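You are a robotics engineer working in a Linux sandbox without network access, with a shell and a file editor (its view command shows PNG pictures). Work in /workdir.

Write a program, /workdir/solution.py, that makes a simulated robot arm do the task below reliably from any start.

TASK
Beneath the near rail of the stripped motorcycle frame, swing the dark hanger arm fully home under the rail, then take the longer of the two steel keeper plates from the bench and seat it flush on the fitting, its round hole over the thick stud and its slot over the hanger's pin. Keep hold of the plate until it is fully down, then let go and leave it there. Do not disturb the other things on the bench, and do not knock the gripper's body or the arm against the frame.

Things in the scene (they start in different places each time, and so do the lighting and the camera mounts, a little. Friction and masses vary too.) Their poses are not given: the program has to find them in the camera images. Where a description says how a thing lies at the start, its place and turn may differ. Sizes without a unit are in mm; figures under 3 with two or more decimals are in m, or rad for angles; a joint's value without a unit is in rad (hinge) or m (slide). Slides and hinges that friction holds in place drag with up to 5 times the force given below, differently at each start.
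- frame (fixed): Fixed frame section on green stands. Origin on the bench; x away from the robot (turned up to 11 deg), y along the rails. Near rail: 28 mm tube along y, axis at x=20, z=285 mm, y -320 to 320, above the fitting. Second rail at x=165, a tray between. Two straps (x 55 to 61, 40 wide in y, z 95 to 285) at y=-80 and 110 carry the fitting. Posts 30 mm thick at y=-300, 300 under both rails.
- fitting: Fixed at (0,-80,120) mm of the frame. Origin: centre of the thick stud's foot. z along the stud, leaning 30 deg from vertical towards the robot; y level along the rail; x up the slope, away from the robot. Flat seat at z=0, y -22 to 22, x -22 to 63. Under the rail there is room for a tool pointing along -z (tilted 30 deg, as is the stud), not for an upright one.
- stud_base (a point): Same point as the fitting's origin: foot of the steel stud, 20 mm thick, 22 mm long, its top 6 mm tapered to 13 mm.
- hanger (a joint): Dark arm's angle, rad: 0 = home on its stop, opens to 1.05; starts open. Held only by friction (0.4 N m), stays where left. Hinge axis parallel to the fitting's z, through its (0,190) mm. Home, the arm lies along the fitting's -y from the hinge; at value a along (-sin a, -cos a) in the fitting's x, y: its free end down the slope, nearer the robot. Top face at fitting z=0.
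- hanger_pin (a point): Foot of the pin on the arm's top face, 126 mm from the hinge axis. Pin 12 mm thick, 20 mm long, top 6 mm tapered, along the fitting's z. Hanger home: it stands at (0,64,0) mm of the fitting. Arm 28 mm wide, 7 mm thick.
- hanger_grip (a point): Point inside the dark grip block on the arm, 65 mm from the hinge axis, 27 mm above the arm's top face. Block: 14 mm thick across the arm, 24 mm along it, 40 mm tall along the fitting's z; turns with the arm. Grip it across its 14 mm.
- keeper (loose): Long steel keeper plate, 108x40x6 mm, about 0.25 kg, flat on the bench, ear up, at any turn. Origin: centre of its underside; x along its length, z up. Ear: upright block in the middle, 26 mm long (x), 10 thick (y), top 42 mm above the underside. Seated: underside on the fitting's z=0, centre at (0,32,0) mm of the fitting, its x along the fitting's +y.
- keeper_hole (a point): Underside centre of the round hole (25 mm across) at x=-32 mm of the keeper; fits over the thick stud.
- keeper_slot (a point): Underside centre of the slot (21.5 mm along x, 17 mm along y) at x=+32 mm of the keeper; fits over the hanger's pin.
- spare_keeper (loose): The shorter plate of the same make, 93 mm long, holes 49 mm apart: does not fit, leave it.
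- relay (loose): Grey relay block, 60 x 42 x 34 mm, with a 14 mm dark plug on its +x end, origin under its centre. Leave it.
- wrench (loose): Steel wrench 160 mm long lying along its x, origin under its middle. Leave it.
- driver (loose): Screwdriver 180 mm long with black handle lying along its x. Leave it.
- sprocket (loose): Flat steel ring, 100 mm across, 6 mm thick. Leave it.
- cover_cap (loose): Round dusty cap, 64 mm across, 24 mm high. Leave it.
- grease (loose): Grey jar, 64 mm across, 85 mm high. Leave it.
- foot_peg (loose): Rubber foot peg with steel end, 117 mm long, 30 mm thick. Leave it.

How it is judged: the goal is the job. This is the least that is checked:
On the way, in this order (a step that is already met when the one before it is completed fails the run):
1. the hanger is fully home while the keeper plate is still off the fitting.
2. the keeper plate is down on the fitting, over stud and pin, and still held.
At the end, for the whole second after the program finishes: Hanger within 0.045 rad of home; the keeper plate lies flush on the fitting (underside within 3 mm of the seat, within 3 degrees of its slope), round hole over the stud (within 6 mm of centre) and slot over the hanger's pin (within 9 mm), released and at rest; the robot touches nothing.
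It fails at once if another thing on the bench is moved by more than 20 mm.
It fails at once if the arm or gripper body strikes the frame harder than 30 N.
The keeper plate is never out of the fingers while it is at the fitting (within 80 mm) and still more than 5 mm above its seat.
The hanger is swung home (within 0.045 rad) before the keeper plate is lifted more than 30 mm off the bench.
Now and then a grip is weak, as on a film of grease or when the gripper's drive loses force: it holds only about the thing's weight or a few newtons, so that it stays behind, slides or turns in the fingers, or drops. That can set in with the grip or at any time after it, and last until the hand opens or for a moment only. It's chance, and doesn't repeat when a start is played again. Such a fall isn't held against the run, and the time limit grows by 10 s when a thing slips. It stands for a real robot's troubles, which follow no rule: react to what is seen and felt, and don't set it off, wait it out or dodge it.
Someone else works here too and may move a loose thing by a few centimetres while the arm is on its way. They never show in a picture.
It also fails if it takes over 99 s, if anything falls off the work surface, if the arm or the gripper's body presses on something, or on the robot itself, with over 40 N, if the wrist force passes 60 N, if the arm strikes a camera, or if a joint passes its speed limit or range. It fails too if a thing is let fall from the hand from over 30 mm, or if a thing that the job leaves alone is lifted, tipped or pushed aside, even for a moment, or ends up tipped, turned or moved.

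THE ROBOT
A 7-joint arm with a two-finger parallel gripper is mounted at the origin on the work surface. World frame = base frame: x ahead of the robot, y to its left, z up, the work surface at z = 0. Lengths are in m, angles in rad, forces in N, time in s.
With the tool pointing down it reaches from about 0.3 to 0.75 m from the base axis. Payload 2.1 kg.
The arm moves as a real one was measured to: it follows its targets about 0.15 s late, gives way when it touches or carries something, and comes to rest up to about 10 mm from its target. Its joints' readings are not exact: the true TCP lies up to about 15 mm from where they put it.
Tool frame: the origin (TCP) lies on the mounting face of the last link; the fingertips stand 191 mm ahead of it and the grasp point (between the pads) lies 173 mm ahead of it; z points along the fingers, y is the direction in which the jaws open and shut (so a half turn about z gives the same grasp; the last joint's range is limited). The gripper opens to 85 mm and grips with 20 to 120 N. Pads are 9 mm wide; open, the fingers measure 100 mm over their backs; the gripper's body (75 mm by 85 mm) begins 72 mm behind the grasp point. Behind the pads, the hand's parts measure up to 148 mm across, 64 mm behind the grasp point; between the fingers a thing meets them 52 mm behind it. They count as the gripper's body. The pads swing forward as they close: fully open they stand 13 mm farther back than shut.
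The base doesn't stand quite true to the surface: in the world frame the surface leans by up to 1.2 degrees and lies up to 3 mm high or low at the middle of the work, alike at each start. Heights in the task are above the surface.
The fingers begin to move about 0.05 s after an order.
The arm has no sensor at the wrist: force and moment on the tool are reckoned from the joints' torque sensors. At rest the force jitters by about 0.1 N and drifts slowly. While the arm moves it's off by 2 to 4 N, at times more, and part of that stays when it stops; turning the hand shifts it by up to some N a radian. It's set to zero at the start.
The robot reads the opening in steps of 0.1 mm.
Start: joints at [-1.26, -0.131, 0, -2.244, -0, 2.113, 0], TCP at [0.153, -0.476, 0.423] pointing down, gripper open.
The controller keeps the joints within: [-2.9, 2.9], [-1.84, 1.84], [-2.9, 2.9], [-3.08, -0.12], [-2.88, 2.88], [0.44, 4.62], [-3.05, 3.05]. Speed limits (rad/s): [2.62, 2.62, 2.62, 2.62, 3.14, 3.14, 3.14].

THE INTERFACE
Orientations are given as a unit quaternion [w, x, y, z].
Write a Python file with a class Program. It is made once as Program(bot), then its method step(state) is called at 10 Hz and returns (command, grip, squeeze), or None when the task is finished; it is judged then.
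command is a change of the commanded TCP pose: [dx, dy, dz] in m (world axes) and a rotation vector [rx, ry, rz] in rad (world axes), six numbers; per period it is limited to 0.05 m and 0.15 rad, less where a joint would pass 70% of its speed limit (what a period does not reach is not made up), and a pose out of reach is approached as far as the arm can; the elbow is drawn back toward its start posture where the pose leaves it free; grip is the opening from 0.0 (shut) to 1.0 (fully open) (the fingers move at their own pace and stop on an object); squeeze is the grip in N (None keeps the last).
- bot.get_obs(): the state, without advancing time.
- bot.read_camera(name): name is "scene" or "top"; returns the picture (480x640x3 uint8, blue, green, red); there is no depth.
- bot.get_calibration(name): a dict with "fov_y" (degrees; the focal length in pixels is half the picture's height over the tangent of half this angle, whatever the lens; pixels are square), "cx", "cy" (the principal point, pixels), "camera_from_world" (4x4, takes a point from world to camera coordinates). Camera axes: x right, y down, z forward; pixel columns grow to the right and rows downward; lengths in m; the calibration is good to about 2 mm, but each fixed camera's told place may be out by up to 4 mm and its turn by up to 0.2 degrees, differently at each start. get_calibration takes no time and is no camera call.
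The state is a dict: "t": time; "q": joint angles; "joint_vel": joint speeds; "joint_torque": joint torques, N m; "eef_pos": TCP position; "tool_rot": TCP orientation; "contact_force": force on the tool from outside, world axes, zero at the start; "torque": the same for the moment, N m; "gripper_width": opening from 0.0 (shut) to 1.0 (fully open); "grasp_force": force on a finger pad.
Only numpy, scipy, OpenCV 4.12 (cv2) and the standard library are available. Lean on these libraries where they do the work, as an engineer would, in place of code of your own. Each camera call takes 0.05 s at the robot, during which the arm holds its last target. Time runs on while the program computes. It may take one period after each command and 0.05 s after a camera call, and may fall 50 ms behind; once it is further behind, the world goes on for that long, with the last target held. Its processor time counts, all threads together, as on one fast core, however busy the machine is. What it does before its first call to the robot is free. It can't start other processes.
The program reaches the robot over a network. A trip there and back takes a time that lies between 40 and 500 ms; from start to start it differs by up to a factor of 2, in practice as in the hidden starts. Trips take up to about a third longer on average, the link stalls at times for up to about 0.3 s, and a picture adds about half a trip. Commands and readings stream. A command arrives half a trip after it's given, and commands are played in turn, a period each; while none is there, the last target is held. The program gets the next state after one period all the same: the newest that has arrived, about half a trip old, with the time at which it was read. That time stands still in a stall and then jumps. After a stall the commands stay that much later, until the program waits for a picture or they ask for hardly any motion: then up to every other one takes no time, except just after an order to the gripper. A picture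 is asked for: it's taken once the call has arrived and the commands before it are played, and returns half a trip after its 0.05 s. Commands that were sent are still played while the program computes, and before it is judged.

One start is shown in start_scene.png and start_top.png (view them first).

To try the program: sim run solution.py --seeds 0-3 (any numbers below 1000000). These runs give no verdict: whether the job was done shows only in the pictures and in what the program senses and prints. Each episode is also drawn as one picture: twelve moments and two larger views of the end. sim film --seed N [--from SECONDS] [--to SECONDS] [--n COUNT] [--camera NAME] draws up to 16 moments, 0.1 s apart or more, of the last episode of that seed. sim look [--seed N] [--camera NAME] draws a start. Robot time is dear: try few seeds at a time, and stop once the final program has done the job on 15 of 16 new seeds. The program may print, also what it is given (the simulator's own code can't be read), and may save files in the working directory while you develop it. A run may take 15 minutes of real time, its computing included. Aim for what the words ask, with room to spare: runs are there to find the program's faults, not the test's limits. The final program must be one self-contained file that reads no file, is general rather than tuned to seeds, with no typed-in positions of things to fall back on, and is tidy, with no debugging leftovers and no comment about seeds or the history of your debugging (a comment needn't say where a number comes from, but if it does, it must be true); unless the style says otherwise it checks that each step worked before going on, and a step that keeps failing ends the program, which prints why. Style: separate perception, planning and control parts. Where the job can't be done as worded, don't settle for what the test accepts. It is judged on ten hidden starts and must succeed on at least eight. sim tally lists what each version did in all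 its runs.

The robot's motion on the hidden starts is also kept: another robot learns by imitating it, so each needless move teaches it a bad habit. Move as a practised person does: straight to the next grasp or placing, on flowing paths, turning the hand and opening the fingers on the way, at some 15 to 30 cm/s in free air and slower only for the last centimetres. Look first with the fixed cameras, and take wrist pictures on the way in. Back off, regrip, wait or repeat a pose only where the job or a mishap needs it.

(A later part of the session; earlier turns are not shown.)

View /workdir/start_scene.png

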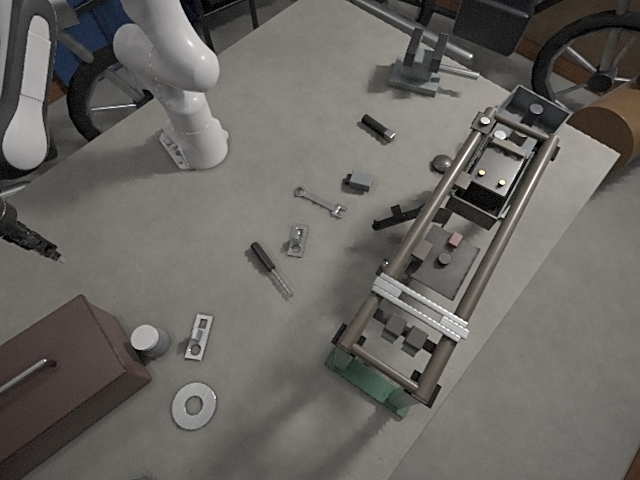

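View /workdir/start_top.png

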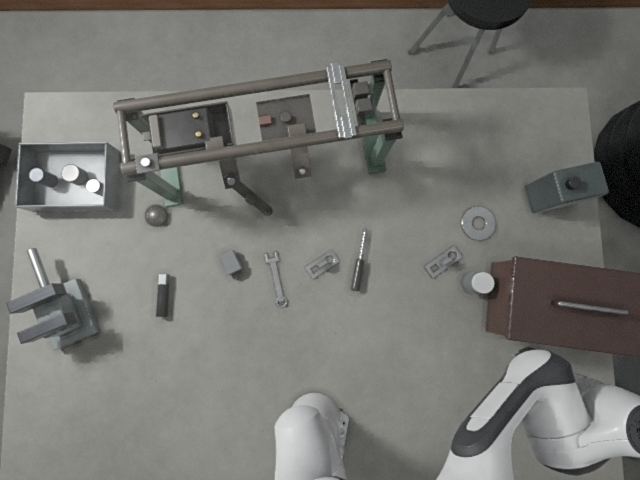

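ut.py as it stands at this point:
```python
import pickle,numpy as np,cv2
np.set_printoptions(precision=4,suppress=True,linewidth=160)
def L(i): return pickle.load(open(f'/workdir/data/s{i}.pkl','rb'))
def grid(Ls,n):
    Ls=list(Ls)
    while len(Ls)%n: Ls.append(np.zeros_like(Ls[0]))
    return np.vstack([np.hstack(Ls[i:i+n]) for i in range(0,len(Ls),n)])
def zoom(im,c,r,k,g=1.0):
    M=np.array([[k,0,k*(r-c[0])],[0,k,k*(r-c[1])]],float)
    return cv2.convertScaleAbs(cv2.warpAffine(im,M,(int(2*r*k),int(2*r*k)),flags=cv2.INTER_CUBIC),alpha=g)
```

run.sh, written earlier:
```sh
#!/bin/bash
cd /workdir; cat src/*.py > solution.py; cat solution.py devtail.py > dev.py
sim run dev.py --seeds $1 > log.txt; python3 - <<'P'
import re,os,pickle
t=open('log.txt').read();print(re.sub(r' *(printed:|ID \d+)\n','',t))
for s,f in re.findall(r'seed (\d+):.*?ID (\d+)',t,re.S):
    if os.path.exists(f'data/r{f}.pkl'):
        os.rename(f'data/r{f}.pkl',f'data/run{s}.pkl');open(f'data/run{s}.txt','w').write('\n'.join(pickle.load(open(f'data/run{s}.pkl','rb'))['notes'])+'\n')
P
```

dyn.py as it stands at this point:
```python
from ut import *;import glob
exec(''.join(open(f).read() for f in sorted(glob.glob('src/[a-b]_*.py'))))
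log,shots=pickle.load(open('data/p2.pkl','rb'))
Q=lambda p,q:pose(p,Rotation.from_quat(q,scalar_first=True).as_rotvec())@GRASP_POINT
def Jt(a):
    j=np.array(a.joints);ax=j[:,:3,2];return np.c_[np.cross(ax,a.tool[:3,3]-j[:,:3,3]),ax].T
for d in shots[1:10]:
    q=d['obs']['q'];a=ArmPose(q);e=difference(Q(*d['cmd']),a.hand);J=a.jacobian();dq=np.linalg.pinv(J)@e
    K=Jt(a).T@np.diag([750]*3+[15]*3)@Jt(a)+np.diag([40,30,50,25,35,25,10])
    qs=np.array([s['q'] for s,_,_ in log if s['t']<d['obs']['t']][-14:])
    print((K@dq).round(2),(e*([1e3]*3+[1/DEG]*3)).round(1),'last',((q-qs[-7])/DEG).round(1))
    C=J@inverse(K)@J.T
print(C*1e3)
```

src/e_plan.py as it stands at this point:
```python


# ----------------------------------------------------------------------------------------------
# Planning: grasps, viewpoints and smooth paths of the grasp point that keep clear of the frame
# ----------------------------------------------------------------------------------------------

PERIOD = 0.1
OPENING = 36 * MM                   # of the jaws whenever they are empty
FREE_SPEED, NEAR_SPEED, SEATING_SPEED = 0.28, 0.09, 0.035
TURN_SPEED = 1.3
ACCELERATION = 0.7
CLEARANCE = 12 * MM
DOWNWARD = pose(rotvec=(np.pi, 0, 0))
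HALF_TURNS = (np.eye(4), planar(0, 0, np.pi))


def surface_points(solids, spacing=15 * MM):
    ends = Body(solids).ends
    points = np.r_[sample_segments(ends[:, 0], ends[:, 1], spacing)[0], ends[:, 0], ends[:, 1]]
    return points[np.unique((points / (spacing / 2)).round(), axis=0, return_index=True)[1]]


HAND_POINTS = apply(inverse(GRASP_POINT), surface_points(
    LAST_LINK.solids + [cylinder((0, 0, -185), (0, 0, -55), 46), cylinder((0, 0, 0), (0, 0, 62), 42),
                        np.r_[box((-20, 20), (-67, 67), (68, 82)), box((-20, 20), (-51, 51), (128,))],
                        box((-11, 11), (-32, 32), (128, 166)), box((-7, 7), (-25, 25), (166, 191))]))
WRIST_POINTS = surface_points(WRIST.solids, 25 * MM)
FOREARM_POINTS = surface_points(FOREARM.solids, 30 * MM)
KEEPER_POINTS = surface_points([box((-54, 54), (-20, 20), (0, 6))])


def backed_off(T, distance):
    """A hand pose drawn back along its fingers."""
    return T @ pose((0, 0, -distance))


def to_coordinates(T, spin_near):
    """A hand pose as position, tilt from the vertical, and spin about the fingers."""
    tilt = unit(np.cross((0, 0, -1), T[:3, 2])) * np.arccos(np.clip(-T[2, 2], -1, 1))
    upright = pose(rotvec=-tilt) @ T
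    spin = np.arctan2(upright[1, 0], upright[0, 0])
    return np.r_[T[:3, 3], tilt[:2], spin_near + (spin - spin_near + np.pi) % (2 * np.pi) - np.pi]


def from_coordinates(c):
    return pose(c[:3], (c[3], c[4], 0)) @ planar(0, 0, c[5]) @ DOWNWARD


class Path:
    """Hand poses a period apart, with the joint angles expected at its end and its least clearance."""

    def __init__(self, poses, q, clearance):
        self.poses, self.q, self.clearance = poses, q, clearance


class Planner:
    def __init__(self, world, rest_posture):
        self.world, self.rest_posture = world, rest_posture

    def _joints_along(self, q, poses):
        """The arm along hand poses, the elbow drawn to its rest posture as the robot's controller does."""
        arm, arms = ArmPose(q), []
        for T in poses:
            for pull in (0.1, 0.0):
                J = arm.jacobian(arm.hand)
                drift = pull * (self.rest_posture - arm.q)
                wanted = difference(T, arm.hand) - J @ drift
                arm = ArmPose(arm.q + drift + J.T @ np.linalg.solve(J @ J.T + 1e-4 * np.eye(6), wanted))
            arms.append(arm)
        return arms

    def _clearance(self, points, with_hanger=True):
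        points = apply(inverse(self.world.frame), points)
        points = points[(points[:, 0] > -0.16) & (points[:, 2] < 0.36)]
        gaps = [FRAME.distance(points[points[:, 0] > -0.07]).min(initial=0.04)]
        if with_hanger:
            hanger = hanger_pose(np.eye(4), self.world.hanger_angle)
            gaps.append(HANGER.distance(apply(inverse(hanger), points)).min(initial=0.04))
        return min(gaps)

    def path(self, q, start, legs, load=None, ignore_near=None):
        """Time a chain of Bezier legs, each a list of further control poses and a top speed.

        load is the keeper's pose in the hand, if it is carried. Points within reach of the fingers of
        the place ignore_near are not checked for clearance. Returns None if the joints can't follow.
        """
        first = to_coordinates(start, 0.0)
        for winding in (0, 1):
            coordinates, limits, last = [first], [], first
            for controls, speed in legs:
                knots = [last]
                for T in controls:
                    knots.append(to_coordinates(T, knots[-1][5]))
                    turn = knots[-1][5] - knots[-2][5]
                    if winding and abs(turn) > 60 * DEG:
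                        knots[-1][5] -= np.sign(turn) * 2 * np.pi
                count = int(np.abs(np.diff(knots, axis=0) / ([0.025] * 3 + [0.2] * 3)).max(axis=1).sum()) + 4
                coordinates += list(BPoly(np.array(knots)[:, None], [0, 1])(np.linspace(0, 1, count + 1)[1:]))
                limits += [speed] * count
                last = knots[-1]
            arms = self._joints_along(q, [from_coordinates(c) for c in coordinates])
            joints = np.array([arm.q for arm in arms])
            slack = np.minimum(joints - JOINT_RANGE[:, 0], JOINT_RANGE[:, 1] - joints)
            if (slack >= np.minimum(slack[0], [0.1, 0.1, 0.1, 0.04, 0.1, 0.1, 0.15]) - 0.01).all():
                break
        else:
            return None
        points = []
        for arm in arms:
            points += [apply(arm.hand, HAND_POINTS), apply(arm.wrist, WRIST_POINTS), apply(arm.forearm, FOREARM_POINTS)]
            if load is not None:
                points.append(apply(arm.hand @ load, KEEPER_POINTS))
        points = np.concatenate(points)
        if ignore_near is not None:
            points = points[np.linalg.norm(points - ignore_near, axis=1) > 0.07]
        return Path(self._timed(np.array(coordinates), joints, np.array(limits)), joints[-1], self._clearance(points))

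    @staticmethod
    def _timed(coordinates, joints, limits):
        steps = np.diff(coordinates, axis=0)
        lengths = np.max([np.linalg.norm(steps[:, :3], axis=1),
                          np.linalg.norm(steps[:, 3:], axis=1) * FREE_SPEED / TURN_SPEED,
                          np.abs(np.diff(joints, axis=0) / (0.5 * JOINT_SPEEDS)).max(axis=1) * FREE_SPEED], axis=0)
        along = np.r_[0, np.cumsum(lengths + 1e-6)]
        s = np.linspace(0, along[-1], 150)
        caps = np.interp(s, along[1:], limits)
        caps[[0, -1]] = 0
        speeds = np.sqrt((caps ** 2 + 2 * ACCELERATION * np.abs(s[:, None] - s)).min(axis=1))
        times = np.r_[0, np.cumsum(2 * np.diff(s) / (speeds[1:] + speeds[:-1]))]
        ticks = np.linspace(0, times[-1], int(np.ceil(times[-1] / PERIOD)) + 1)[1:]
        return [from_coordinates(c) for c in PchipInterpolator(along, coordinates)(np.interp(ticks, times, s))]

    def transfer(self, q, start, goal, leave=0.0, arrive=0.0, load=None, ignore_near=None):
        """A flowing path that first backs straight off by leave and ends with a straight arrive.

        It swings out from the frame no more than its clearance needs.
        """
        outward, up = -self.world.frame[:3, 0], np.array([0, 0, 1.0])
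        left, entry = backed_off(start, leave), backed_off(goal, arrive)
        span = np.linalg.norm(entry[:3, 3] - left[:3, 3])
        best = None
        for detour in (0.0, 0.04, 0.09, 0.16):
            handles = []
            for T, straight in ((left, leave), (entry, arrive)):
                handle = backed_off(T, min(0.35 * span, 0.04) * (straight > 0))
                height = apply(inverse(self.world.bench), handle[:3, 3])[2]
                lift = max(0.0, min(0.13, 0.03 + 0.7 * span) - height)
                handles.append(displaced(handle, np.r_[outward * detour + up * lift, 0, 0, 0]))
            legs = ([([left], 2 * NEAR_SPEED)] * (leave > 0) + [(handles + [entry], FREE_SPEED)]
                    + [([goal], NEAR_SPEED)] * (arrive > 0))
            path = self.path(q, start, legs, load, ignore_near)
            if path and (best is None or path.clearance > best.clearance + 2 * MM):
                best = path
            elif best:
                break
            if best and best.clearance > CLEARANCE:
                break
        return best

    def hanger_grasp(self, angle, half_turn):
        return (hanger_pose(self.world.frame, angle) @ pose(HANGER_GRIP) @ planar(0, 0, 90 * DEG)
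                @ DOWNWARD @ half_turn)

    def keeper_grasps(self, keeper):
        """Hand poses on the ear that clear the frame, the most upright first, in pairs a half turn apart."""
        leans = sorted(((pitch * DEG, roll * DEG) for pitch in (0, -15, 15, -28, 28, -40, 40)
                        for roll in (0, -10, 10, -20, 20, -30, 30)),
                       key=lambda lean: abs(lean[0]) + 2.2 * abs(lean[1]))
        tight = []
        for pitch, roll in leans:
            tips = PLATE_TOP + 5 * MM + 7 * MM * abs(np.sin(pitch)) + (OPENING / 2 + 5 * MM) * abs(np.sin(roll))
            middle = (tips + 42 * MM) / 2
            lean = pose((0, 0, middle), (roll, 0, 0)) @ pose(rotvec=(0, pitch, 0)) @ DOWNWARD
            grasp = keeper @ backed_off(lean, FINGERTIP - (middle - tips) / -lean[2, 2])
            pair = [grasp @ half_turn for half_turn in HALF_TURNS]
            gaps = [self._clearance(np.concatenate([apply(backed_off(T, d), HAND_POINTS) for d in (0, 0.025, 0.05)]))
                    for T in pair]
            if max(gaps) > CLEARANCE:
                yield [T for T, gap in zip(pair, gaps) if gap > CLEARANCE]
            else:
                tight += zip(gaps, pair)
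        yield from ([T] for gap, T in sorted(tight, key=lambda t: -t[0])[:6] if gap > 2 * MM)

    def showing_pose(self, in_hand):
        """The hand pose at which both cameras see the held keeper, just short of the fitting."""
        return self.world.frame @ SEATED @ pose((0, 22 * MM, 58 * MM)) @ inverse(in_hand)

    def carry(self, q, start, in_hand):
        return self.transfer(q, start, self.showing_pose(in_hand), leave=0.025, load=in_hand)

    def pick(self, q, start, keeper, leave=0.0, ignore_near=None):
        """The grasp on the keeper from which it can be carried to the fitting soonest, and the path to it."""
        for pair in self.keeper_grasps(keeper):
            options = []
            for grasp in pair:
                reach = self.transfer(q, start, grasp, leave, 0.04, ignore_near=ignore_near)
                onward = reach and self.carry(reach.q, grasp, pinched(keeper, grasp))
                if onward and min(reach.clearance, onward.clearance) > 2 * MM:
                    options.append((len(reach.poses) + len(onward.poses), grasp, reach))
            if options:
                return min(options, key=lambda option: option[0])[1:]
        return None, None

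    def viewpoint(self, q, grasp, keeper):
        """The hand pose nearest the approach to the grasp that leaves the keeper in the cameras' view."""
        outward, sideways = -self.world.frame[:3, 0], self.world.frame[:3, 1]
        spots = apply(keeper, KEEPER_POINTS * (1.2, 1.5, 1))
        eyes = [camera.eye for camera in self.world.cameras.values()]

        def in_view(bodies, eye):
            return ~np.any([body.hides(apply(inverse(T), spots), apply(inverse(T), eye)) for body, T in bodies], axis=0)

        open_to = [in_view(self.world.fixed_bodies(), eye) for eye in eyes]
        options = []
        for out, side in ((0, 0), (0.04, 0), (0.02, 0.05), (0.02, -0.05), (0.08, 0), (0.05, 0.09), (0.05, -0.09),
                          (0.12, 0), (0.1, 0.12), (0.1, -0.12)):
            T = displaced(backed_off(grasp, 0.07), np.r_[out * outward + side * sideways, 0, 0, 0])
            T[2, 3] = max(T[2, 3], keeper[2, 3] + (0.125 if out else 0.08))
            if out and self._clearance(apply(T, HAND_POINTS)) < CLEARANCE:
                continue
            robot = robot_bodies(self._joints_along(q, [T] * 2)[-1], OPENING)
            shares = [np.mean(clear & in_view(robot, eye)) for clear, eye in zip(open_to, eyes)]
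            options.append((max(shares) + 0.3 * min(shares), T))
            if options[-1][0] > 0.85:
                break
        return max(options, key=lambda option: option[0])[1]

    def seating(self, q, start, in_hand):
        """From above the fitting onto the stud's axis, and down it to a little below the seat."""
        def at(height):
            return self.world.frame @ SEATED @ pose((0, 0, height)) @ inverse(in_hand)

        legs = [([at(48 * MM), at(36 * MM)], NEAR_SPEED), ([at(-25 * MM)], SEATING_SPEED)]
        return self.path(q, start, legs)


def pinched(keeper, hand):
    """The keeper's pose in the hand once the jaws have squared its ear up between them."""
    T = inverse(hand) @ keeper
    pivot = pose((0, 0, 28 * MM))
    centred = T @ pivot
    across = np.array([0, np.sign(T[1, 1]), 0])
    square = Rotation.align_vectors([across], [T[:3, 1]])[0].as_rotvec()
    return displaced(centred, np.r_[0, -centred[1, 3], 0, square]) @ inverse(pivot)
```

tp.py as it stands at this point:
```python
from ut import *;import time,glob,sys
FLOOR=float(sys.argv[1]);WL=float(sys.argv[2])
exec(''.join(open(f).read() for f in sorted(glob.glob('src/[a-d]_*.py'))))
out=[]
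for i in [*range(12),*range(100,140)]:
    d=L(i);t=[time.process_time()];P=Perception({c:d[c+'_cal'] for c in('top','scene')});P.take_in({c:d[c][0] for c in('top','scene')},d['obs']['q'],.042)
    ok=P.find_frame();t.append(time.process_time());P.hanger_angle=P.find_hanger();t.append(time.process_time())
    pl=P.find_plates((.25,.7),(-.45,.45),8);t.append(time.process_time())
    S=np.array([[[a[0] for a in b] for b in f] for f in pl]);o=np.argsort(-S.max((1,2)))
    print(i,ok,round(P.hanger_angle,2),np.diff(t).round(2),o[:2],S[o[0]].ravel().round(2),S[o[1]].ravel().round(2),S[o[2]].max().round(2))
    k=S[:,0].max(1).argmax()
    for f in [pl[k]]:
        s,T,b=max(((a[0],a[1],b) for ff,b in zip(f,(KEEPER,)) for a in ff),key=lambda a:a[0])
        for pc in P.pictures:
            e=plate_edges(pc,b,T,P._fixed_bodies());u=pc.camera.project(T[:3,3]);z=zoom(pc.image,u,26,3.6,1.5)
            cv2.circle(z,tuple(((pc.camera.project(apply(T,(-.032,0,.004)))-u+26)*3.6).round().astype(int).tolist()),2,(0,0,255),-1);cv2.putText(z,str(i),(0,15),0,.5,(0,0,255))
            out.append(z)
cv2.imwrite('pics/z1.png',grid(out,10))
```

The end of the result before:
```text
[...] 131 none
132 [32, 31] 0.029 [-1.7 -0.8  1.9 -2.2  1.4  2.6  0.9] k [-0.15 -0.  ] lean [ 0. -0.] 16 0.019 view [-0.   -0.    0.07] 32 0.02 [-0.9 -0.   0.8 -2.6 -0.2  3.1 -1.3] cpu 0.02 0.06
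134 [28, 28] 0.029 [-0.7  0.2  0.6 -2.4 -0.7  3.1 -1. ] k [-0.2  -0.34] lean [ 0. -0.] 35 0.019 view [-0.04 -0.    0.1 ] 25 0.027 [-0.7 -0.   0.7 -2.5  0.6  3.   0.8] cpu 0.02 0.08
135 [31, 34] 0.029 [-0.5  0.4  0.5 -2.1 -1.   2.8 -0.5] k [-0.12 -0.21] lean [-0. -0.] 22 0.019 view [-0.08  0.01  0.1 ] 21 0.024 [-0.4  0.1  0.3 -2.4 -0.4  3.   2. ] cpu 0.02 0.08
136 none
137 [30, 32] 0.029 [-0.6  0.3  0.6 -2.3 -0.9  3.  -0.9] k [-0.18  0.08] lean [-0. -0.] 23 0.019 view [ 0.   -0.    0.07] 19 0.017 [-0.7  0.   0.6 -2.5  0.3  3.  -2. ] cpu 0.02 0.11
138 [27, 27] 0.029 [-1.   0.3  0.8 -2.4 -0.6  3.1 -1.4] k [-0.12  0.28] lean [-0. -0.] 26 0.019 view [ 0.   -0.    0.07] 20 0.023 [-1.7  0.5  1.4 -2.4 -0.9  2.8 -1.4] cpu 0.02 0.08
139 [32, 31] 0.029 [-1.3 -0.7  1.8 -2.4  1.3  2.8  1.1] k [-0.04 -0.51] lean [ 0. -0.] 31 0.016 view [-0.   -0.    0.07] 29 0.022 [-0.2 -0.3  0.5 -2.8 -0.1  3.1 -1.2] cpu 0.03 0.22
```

```bash
cd /workdir; cat > ns.py <<'E'
from ut import *;import glob
exec(''.join(open(f).read() for f in sorted(glob.glob('src/[ab]*.py'))))
log,shots=pickle.load(open('data/p2.pkl','rb'));q0=log[0][0]['q']
Ts=[pose(p,Rotation.from_quat(q,scalar_first=True).as_rotvec()) for _,p,q in log];Q=np.array([s['q'] for s,_,_ in log])
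def sim(w,cap=9):
    arm=ArmPose(q0);o=[]
    for T in Ts:
        for pull in(1,0):
            J=arm.jacobian(arm.tool);d=np.clip(pull*w*(q0-arm.q),-cap,cap);arm=ArmPose(arm.q+d+J.T@np.linalg.solve(J@J.T+1e-4*np.eye(6),difference(T,arm.tool)-J@d))
        o.append(arm.q)
    return np.array(o)
N=sum(s['t']<19.4 for s,_,_ in log)
for name,m in(('3',[0,0,1,0,0,0,0]),('35',[0,0,1,0,1,0,0]),('2-6',[0,1,1,1,1,1,0]),('2-7',[0,1,1,1,1,1,1]),('all',[1]*7)):
  for k in(.01,.02,.04,.08,.15,.3):
    o=sim(k*np.array(m));print(name,k,np.sqrt(np.mean((o[:N-4]-Q[4:N])**2)).round(3),np.sqrt(np.mean((o[N-4:-40]-Q[N:-36])**2)).round(3))
print(Q[::6,[0,2,4]].round(2).T)
E
python3 ns.py
```

```text
3 0.01 0.189 0.832
3 0.02 0.126 0.24
3 0.04 0.054 0.188
3 0.08 0.036 0.241
3 0.15 0.064 0.265
3 0.3 0.085 0.296
35 0.01 0.188 0.857
35 0.02 0.127 0.257
35 0.04 0.057 0.191
35 0.08 0.029 0.202
35 0.15 0.063 0.239
35 0.3 0.092 0.302
2-6 0.01 0.188 0.846
2-6 0.02 0.126 0.232
2-6 0.04 0.055 0.202
2-6 0.08 0.025 0.252
2-6 0.15 0.058 0.319
2-6 0.3 0.085 0.396
2-7 0.01 0.178 0.233
2-7 0.02 0.118 0.224
2-7 0.04 0.078 0.418
2-7 0.08 0.1 0.514
2-7 0.15 0.129 0.49
2-7 0.3 0.151 0.433
all 0.01 0.261 0.807
all 0.02 0.25 0.224
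all 0.04 0.237 0.242
all 0.08 0.229 0.363
all 0.15 0.226 0.432
all 0.3 0.223 0.468
[[-1.26 -1.23 -1.08 -0.91 -0.83 -0.74 -0.62 -0.56 -0.37 -0.31 -0.18 -0.02  0.03  0.19  0.24  0.3   0.36  0.39  0.23  0.11  0.1   0.11  0.07  0.04  0.04  0.22
   0.24  0.21  0.1   0.03  0.02  0.02  0.02 -0.09 -0.07]
 [ 0.    0.04  0.21  0.34  0.27  0.27  0.27  0.22  0.23  0.2   0.22  0.26  0.22  0.24  0.2   0.2   0.2   0.15  0.03  0.06  0.07  0.06  0.03 -0.06 -0.06 -0.62
  -0.62 -0.62 -0.55 -0.48 -0.48 -0.48 -0.48 -0.55 -0.59]
 [-0.    0.    0.03  0.03  0.02  0.02  0.02  0.02  0.02  0.02  0.02  0.02  0.02  0.02  0.01  0.01  0.01 -0.   -0.29 -0.41 -0.43 -0.45 -0.33 -0.08 -0.07 -0.41
  -0.42 -0.5  -0.61 -0.61 -0.61 -0.61 -0.62 -1.15 -2.28]]
```

```bash
cd /workdir; python3 - <<'E'
s=open('src/e_plan.py').read()
s=s.replace("for pull in (0.1, 0.0):","for pull in (POSTURE_PULL, 0.0):").replace("DOWNWARD = ","POSTURE_PULL = np.array([0, 1, 1, 1, 1, 1, 0]) * 0.075      # per period\nDOWNWARD = ")
open('src/e_plan.py','w').write(s)
E
OMP_NUM_THREADS=1 python3 tplan.py | tail -n +14;  ./run.sh 4; cat data/run4.txt
```

```text
0 [27, 27] 0.029 [-2.2 -0.1  2.2 -2.6 -0.1  3.2 -1.2] k [-0.08  0.18] lean [-0. -0.] 37 0.019 view [-0.01  0.05  0.1 ] 43 0.025 [-0.4 -0.2  0.3 -2.7  0.3  3.1  1.4] cpu 0.02 0.11
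1 [29, 29] 0.029 [-0.2  0.2  0.3 -2.4 -0.   3.1 -1.6] k [-0.13  0.34] lean [ 0. -0.] 25 0.019 view [ 0.   -0.    0.07] 25 0.022 [ 0.2  0.  -0.3 -2.4  0.6  3.  -2.3] cpu 0.02 0.11
2 [32, 35] 0.029 [-0.2  0.3  0.2 -2.2 -0.8  2.9 -0.6] k [-0.15 -0.3 ] lean [ 0. -0.] 30 0.019 view [-0.   -0.    0.07] 26 0.024 [-0.2  0.   0.2 -2.5 -0.4  3.  -1.1] cpu 0.02 0.07
3 [29, 29] 0.029 [-0.   0.1  0.1 -2.5 -0.7  3.1 -0.8] k [-0.2  -0.37] lean [ 0. -0.] 28 0.019 view [ 0.   -0.    0.07] 19 0.027 [-0.1 -0.2  0.2 -2.7  0.3  3.1 -1.9] cpu 0.02 0.07
4 [29, 29] 0.029 [-0.6  0.2  0.5 -2.3 -1.   3.  -0.6] k [-0.21  0.08] lean [ 0. -0.] 21 0.019 view [ 0.   -0.    0.07] 14 0.019 [-0.2 -0.1  0.1 -2.6 -0.   3.1 -1.5] cpu 0.02 0.04
5 [35, 36] 0.029 [ 0.1  0.3  0.2 -2.2 -0.9  2.9 -0.4] k [-0.09 -0.17] lean [-0. -0.] 41 0.019 view [-0.04  0.09  0.1 ] 37 0.019 [ 0.1  0.   0.  -2.5 -0.6  3.  -0.7] cpu 0.03 0.1
6 [31, 31] 0.029 [-2.1 -0.2  2.3 -2.5 -0.1  3.1 -1.2] k [-0.14 -0.16] lean [ 0. -0.] 31 0.019 view [-0.   -0.    0.07] 13 0.027 [-0.2 -0.1  0.3 -2.7  0.   3.1 -1.5] cpu 0.02 0.06
7 [23, 23] 0.029 [ 0.9 -0.2 -1.  -2.8  0.2  3.2 -2. ] k [-0.01  0.18] lean [28. 18.] 40 0.012 view [-0.02  0.03  0.06] 38 0.016 [ 0.9 -0.7 -1.5 -2.5 -0.   2.5 -2.4] cpu 0.02 0.54
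8 [30, 30] 0.029 [-1.6 -0.1  1.8 -2.6 -0.3  3.2 -1.1] k [-0.07 -0.14] lean [ 0. -0.] 54 0.015 view [-0.06  0.08  0.1 ] 38 0.016 [ 0.3 -0.2 -0.2 -2.8 -0.2  3.1 -1.4] cpu 0.03 0.09
9 [33, 32] 0.029 [-1.9 -0.3  2.2 -2.4  0.   3.   2. ] k [-0.06 -0.34] lean [-40.  -8.] 38 0.011 view [-0.05  0.05  0.09] 17 0.003 [ 0.2  0.2  0.3 -2.2 -1.   2.  -0.2] cpu 0.03 1.36
10 [23, 23] 0.029 [ 1.2 -0.1 -1.4 -2.7 -0.1  3.2 -1.6] k [-0.17  0.42] lean [-0. -0.] 32 0.019 view [ 0.   -0.    0.07] 24 0.013 [ 0.2 -0.3 -0.6 -2.8  0.2  3.  -2.2] cpu 0.02 0.06
11 [29, 35] 0.029 [-0.2  0.3  0.2 -2.3 -0.7  3.  -0.8] k [-0.14  0.24] lean [-0. -0.] 22 0.019 view [ 0.   -0.    0.07] 18 0.016 [-0.   0.  -0.1 -2.5 -0.1  3.  -1.5] cpu 0.06 0.05
100 [31, 42] 0.029 [-1.9 -0.2  2.1 -2.5 -0.3  3.1 -0.8] k [-0.12 -0.07] lean [-0. -0.] 25 0.019 view [-0.03  0.1   0.1 ] 11 0.027 [-0.4 -0.2  0.5 -2.7 -0.3  3.1 -1. ] cpu 0.03 0.06
101 none
102 [36, 35] 0.029 [-2.  -0.4  2.4 -2.3  0.2  3.   1.9] k [-0.18 -0.37] lean [-0. -0.] 30 0.019 view [-0.04  0.    0.1 ] 23 0.027 [-0.3 -0.   0.5 -2.5 -0.6  3.   2.3] cpu 0.03 0.1
103 [24, 24] 0.029 [ 0.2  0.  -0.2 -2.5  1.   3.  -2.7] k [-0.1   0.48] lean [ 0. -0.] 28 0.019 view [-0.04 -0.01  0.1 ] 26 0.021 [ 0.6 -0.2 -0.9 -2.6  0.4  2.9 -2.5] cpu 0.02 0.13
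104 [31, 31] 0.029 [-0.3  0.2  0.3 -2.3 -0.9  3.  -0.6] k [-0.27 -0.29] lean [ 0. -0.] 26 0.019 view [ 0.   -0.    0.07] 18 0.027 [-0.3 -0.   0.2 -2.6 -0.2  3.1 -1.3] cpu 0.02 0.06
105 [34, 34] 0.029 [-0.2  0.2  0.5 -2.3 -1.1  2.9 -0.3] k [-0.16  0.16] lean [ 0. -0.] 20 0.019 view [-0.   -0.    0.07] 16 0.014 [ 0.2 -0.1 -0.  -2.6 -0.7  3.  -0.7] cpu 0.03 0.09
106 [29, 30] 0.029 [-0.4  0.2  0.4 -2.3 -0.5  3.1 -1.2] k [-0.21 -0.24] lean [ 0. -0.] 30 0.019 view [-0.04 -0.    0.1 ] 25 0.027 [-0.4  0.   0.3 -2.5  0.5  3.  -2.2] cpu 0.02 0.06
107 [31, 31] 0.029 [-0.3  0.1  0.5 -2.4 -0.9  3.1 -0.6] k [-0.21 -0.39] lean [-0. -0.] 30 0.019 view [ 0.   -0.    0.07] 27 0.027 [-0.2 -0.1  0.4 -2.7  0.4  3.1  1.3] cpu 0.03 0.08
108 [27, 27] 0.029 [-2.1 -0.1  2.2 -2.6 -0.1  3.2 -1.3] k [-0.03  0.02] lean [40.  8.] 33 0.019 view [-0.06  0.07  0.09] 36 0.008 [-2.1  0.6  1.7 -2.5  0.5  2.6  0.6] cpu 0.02 0.15
109 [31, 37] 0.029 [-0.3  0.3  0.2 -2.2 -0.7  3.  -0.9] k [-0.15 -0.33] lean [ 0. -0.] 25 0.019 view [-0.04  0.    0.1 ] 17 0.027 [-0.4  0.1  0.2 -2.5  0.   3.  -1.6] cpu 0.06 0.07
110 [31, 33] 0.029 [-0.1  0.3  0.2 -2.2 -0.5  3.  -1.1] k [-0.17 -0.19] lean [ 0. -0.] 21 0.019 view [-0.04 -0.    0.1 ] 27 0.027 [ 0.   0.1 -0.  -2.4  0.2  3.   1.3] cpu 0.02 0.08
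111 [25, 25] 0.029 [-0.2  0.1  0.1 -2.5 -0.1  3.2 -1.5] k [-0.2  -0.19] lean [-0. -0.] 21 0.019 view [ 0.   -0.    0.07] 14 0.027 [-0.2 -0.1  0.  -2.6  0.6  3.  -2.2] cpu 0.02 0.05
112 [33, 33] 0.029 [-0.1  0.2  0.3 -2.2 -1.   2.8 -0.3] k [-0.12 -0.1 ] lean [-0. -0.] 20 0.019 view [-0.03  0.1   0.1 ] 35 0.024 [-0.3 -0.1  0.4 -2.6 -0.7  3.   2.5] cpu 0.03 0.1
113 [29, 29] 0.029 [-0.2  0.2  0.2 -2.4 -0.7  3.1 -0.9] k [-0.07  0.13] lean [-15.  -0.] 22 0.019 view [-0.04  0.05  0.09] 21 0.023 [-0.1 -0.1  0.  -2.5 -1.   2.9  2.5] cpu 0.02 0.18
114 [25, 25] 0.029 [ 0.1  0.1 -0.1 -2.6  0.8  3.1 -2.4] k [-0.13  0.17] lean [ 0. -0.] 22 0.019 view [-0.   -0.    0.07] 16 0.015 [ 0.1 -0.1 -0.3 -2.6  0.6  3.  -2.5] cpu 0.02 0.05
115 none
116 [28, 28] 0.029 [-0.2  0.2  0.3 -2.4  0.1  3.1 -1.8] k [-0.18  0.21] lean [-0. -0.] 19 0.019 view [ 0.   -0.    0.07] 29 0.023 [-0.1  0.1 -0.  -2.4  0.6  2.9  0.7] cpu 0.02 0.11
117 [23, 23] 0.029 [-0.3  0.1  0.2 -2.6  0.8  3.1 -2.4] k [-0.12  0.16] lean [-0. -0.] 17 0.019 view [-0.04  0.    0.1 ] 30 0.021 [-0.3 -0.1 -0.  -2.6  0.8  2.9  0.6] cpu 0.02 0.12
118 [31, 31] 0.029 [-0.5  0.2  0.5 -2.3 -1.   2.9 -0.5] k [-0.02 -0.42] lean [15. -0.] 29 0.018 view [-0.02  0.    0.07] 21 0.013 [-0.3 -0.1  0.3 -2.5  1.1  2.9 -2.5] cpu 0.02 0.53
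119 [36, 43] 0.029 [-0.   0.3  0.3 -2.2 -1.   2.8 -0.3] k [-0.05 -0.51] lean [ 0. -0.] 31 0.019 view [-0.04  0.01  0.1 ] 23 0.027 [-0.2 -0.   0.3 -2.5 -0.7  2.9 -0.6] cpu 0.04 0.22
120 [28, 28] 0.029 [-0.2  0.1  0.2 -2.5 -0.1  3.1 -1.5] k [-0.21  0.28] lean [-0. -0.] 22 0.019 view [-0.   -0.    0.07] 33 0.017 [-0.  -0.1 -0.1 -2.6  0.6  3.   0.9] cpu 0.02 0.06
121 [27, 28] 0.029 [-0.2  0.2  0.2 -2.5 -0.2  3.1 -1.4] k [-0.12  0.19] lean [-0. -0.] 18 0.019 view [ 0.   -0.    0.07] 25 0.023 [-0.  -0.  -0.1 -2.6  0.5  3.   0.9] cpu 0.02 0.12
122 [31, 37] 0.029 [-0.2  0.3  0.2 -2.2 -0.7  3.  -0.8] k [-0.16  0.02] lean [ 0. -0.] 20 0.019 view [-0.   -0.    0.07] 15 0.02 [-0.1  0.1  0.  -2.4 -0.   3.  -1.5] cpu 0.06 0.04
123 [29, 29] 0.029 [-0.4  0.2  0.4 -2.4 -1.   3.  -0.6] k [-0.23  0.32] lean [-0. -0.] 24 0.019 view [-0.   -0.    0.07] 21 0.019 [ 0.1 -0.1 -0.2 -2.7 -0.2  3.1 -1.4] cpu 0.02 0.05
124 [27, 27] 0.029 [-0.3  0.2  0.3 -2.4  0.1  3.1 -1.8] k [-0.18 -0.09] lean [-0. -0.] 26 0.019 view [-0.04 -0.    0.1 ] 23 0.027 [-0.3  0.   0.1 -2.5  0.6  3.  -2.4] cpu 0.02 0.1
125 none
126 [29, 29] 0.029 [-0.2  0.3  0.3 -2.3  0.1  3.1 -1.8] k [-0.17  0.28] lean [ 0. -0.] 25 0.019 view [-0.   -0.    0.07] 24 0.013 [-0.2  0.1  0.1 -2.3  0.6  2.9 -2.4] cpu 0.02 0.09
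127 [24, 24] 0.029 [ 0.3  0.  -0.2 -2.6  1.   3.1 -2.7] k [-0.11  0.21] lean [ 0. -0.] 20 0.019 view [-0.   -0.    0.07] 33 0.014 [-0.2 -0.2 -0.1 -2.6  0.8  2.9  0.4] cpu 0.02 0.11
128 [31, 35] 0.029 [-0.1  0.3  0.1 -2.2 -0.6  3.  -0.9] k [-0.17  0.02] lean [-0. -0.] 20 0.019 view [ 0.   -0.    0.07] 16 0.019 [-0.1  0.1  0.  -2.5 -0.   3.  -1.5] cpu 0.02 0.13
129 none
130 [26, 27] 0.029 [-0.5  0.3  0.3 -2.3 -0.1  3.1 -1.6] k [-0.34 -0.2 ] lean [ 0. -0.] 25 0.019 view [-0.04  0.    0.1 ] 18 0.027 [-0.5  0.1  0.2 -2.3  0.5  2.9 -2.2] cpu 0.02 0.06
131 none
132 [32, 32] 0.029 [-0.3  0.2  0.3 -2.3 -0.9  3.  -0.6] k [-0.15 -0.  ] lean [ 0. -0.] 17 0.019 view [-0.   -0.    0.07] 29 0.022 [-0.1 -0.   0.  -2.6 -0.3  3.1  1.9] cpu 0.02 0.08
134 [28, 28] 0.029 [-0.2  0.2  0.2 -2.4 -0.1  3.1 -1.5] k [-0.2  -0.34] lean [ 0. -0.] 26 0.019 view [-0.04 -0.    0.1 ] 25 0.027 [-0.2 -0.   0.1 -2.5  0.6  3.   0.9] cpu 0.02 0.08
135 [31, 37] 0.029 [-0.1  0.3  0.1 -2.1 -0.7  2.9 -0.7] k [-0.12 -0.21] lean [-0. -0.] 21 0.019 view [-0.08  0.01  0.1 ] 21 0.024 [ 0.1  0.1 -0.2 -2.4 -0.3  3.   1.9] cpu 0.06 0.08
136 none
137 [30, 31] 0.029 [-0.2  0.2  0.2 -2.3 -0.4  3.1 -1.2] k [-0.18  0.08] lean [-0. -0.] 21 0.019 view [ 0.   -0.    0.07] 18 0.017 [-0.   0.   0.  -2.5  0.4  3.  -2. ] cpu 0.02 0.13
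138 [27, 27] 0.029 [-0.2  0.2  0.2 -2.4  0.6  3.1 -2.3] k [-0.12  0.28] lean [-0. -0.] 23 0.019 view [ 0.   -0.    0.07] 19 0.023 [-0.   0.  -0.2 -2.4  0.7  2.9 -2.6] cpu 0.02 0.08
139 [32, 32] 0.029 [-1.6 -0.2  1.9 -2.5 -0.3  3.1 -0.8] k [-0.04 -0.51] lean [ 0. -0.] 42 0.019 view [-0.   -0.    0.07] 29 0.022 [-0.2 -0.3  0.5 -2.8 -0.1  3.1 -1.2] cpu 0.03 0.23
seed 4: ran (21.61 s, 1.22 s of it while the program computed)
  peaks (forces smoothed over 0.04 s; joint_speed as a share of its limit): {'wrist_N': 28.6, 'joint_speed': 0.54}
seed 4 drawn, picture: /workdir/pics/film_29_4.png
1 run

0.31 start [ 0.622 -0.028 -0.003] 0.760 [ 0.429  0.083 -0.001]
0.31 path 29 0.029018514
0.31 cpu 0.611
4.58 hand True [-3.401  0.185  0.489] [ 0.166 -0.843  0.153 -0.439 -0.189 -0.395 -0.073]
4.58 path 12 0.038999245
6.16 arrive 3 [ 1.251 -2.55  -1.181]
6.66 shut 4 0.012 70.503 [2.304 5.462 0.135]
6.66 swing 0.673 0.063 0.027 0.637 0.000 -3.203 [-0.199  3.317 -9.785] [ 2.104 -0.667 -4.442] 0.012
6.75 swing 0.673 0.063 0.027 0.514 0.000 -3.611 [ 0.29   3.7   -9.715] [ 1.987 -0.694 -4.457] 0.012
6.87 swing 0.672 0.063 0.027 0.391 0.000 -2.871 [ 0.188  2.964 -7.989] [ 1.825 -0.726 -4.427] 0.012
6.97 swing 0.652 0.063 0.027 0.282 0.495 -1.421 [-1.705  1.586 -5.988] [ 1.009 -0.539 -3.016] 0.012
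7.07 swing 0.551 0.064 0.027 0.182 1.280 0.267 [ 2.297 -0.367 -5.519] [ 1.31  -0.47  -3.647] 0.012
7.17 swing 0.442 0.064 0.027 0.073 1.755 -0.466 [3.923 0.187 2.2  ] [ 1.34  -0.4   -3.629] 0.012
7.25 swing 0.348 0.065 0.027 0.000 3.457 -0.123 [ 3.52  -0.142  3.216] [ 1.468 -0.424 -3.687] 0.012
7.37 swing 0.221 0.065 0.027 0.000 6.585 -0.380 [2.833 0.161 2.629] [ 1.639 -0.547 -3.741] 0.012
7.47 swing 0.113 0.066 0.027 0.000 8.807 0.199 [ 1.359 -0.326  3.814] [ 1.638 -0.593 -3.827] 0.012
7.57 swing 0.017 0.066 0.028 0.000 10.917 1.782 [ 0.848 -1.874  2.802] [ 1.761 -0.649 -4.131] 0.012
7.67 swing -0.039 0.067 0.028 0.000 13.023 3.614 [ 2.091 -3.827  2.675] [ 1.995 -0.757 -4.421] 0.012
7.77 swing -0.066 0.067 0.028 0.000 15.127 3.221 [ 2.494 -3.491  4.036] [ 2.167 -0.822 -4.585] 0.012
7.87 swing -0.083 0.067 0.028 0.000 17.227 4.319 [ 2.891 -4.65   4.156] [ 2.372 -0.857 -4.855] 0.012
7.96 swing -0.097 0.067 0.028 0.000 19.326 7.383 [ 2.393 -7.663 -0.677] [ 2.575 -0.9   -5.235] 0.012
8.06 swing -0.102 0.067 0.028 0.000 21.420 14.192 [  0.899 -14.279  -9.904] [ 2.541 -0.875 -5.273] 0.012
8.16 swing -0.104 0.067 0.028 0.000 23.510 16.416 [  0.903 -16.524 -10.154] [ 2.53  -0.848 -5.381] 0.012
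8.26 swing -0.106 0.067 0.028 0.000 25.593 18.233 [  1.367 -18.411 -10.404] [ 2.536 -0.816 -5.513] 0.012
8.85 grasp [ 0. -0. -1.  0.] [-0.    0.   -0.07]
8.85 path 14 0.010311261
10.82 hand True [-4.213  1.365 -2.781] [ 0.431 -0.736  0.091 -0.707  0.199 -0.566 -0.07 ]
10.82 hanger 0.006
10.82 keeper [   -2.248    -1.019    -0.006    -4.652    27.472 -3123.676]
10.82 path 8 0.04
10.82 cpu 0.264
12.11 arrive 2 [ 1.705 -1.775 -2.365]
12.59 shut 4 0.008 70.453 [ 0.096  1.688 -1.425]
12.59 path 36 0.020953566
16.80 hand True [-0.693 -0.359 -0.969] [ 0.408 -0.693  0.066 -0.753  0.194 -0.612 -0.216]
16.80 held 0.540 [ 4.771 -0.353 -0.434  0.048 -1.497 -1.062]
16.80 seat [ 5.389 25.132 57.288  0.627 -1.366 -0.212] 0.056 [0. 0. 0.] 0.008 70.127
16.99 seat [ 5.371 25.122 57.288  0.626 -1.366 -0.289] 0.053 [-0.247  0.531  0.241] 0.008 70.129
17.08 seat [ 5.379 24.978 57.31   0.614 -1.367 -0.331] 0.050 [0.187 0.779 0.44 ] 0.008 70.130
17.18 seat [ 5.614 22.34  57.403  0.44  -1.355 -0.489] 0.045 [-1.321  1.421  0.636] 0.008 70.131
17.29 seat [ 5.473 15.195 56.629  0.028 -1.096 -0.427] 0.039 [0.211 0.831 1.496] 0.008 70.159
17.39 seat [ 4.273  7.908 54.005 -0.29  -0.708 -0.353] 0.032 [-0.502 -0.782  0.363] 0.008 70.172
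17.49 seat [ 2.927  2.437 49.424 -0.395 -0.315 -0.284] 0.027 [ 0.448 -1.172 -0.059] 0.008 70.173
17.58 seat [ 1.769 -0.29  43.814 -0.273 -0.028 -0.25 ] 0.023 [ 0.68  -0.144  0.923] 0.008 70.174
17.69 seat [-0.487 -0.393 35.513  0.154  0.261 -0.258] 0.020 [ 0.481 -0.778 -0.108] 0.008 70.171
17.78 seat [-2.635  0.511 28.348  0.435  0.347 -0.298] 0.016 [-0.071  0.046  0.631] 0.008 70.169
17.89 seat [-3.951  1.085 21.649  0.54   0.266 -0.313] 0.013 [-0.274 -0.135  0.362] 0.008 70.169
17.98 seat [-3.503  0.021 18.317  0.358  0.123 -0.256] 0.009 [-0.168 -0.557  1.118] 0.008 70.157
18.09 seat [-2.103 -1.232 15.722  0.155  0.005 -0.177] 0.006 [-0.64   0.438  7.81 ] 0.008 71.195
18.45 down 0.434 [-0.463 -0.23  17.271  0.224  0.488 -0.992]
18.83 path 8 0.0177574
20.18 hand True [0.203 0.044 0.211] [ 0.343 -0.69   0.143 -0.707  0.145 -0.654 -0.337]
```

View /workdir/pics/film_29_4.png

```bash
cd /workdir; cat > rp.py <<'E'
from ut import *;import time,glob,sys
exec(''.join(open(f).read() for f in sorted(glob.glob('src/*.py'))))
def load(s):
    r=pickle.load(open(f'data/run{s}.pkl','rb'));P=Perception(r['cal']);h=r['shots'][0];P.take_in(h['shots'],h['opening']);P.find_frame();P.hanger_angle=P.find_hanger();return r,P
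def goto(r,P,k):
    h=r['shots'][k];n=r['shots'][min(k+1,len(r['shots'])-1)];P.take_in(h['shots'],h['opening']);P.joint_errors,P.joint_spread=n['je'],n['js']
    if k:P.hanger_angle=h['angle']
    return h
def dots(z,u,c,R,k,col):
    for p in (u-c+R)*k: cv2.circle(z,tuple(p.round().astype(int).tolist()),1,col,-1)
if __name__=='__main__':
  r,P=load(sys.argv[1]);out=[]
  for k in range(1,len(r['shots'])):
    h=goto(r,P,k)
    for pc in P.pictures:
        a=P.arm(pc.q);c=pc.camera.project(a.hand[:3,3]);z=zoom(pc.image,c,45,5,1.6);occ=P.fixed_bodies()+P._robot_bodies()
        dp,tips=gripper_bodies(round(P.opening/MM));e=outline_edges(pc,dp,a.tool,a.links()+[(tips,a.tool),(FRAME,P.frame)],True)
        if len(e):dots(z,e.place(a.tool)[0],c,45,5,(0,255,0))
        T=a.hand@h['in_hand'] if h['in_hand'] is not None else h['keeper']
        if T is not None:
            e=plate_edges(pc,KEEPER,T,occ)
            if len(e):dots(z,e.place(T)[0],c,45,5,(0,0,255))
        out.append(z)
  cv2.imwrite('pics/z1.png',grid(out,4))
E
python3 rp.py 4
```

View /workdir/pics/z1.png

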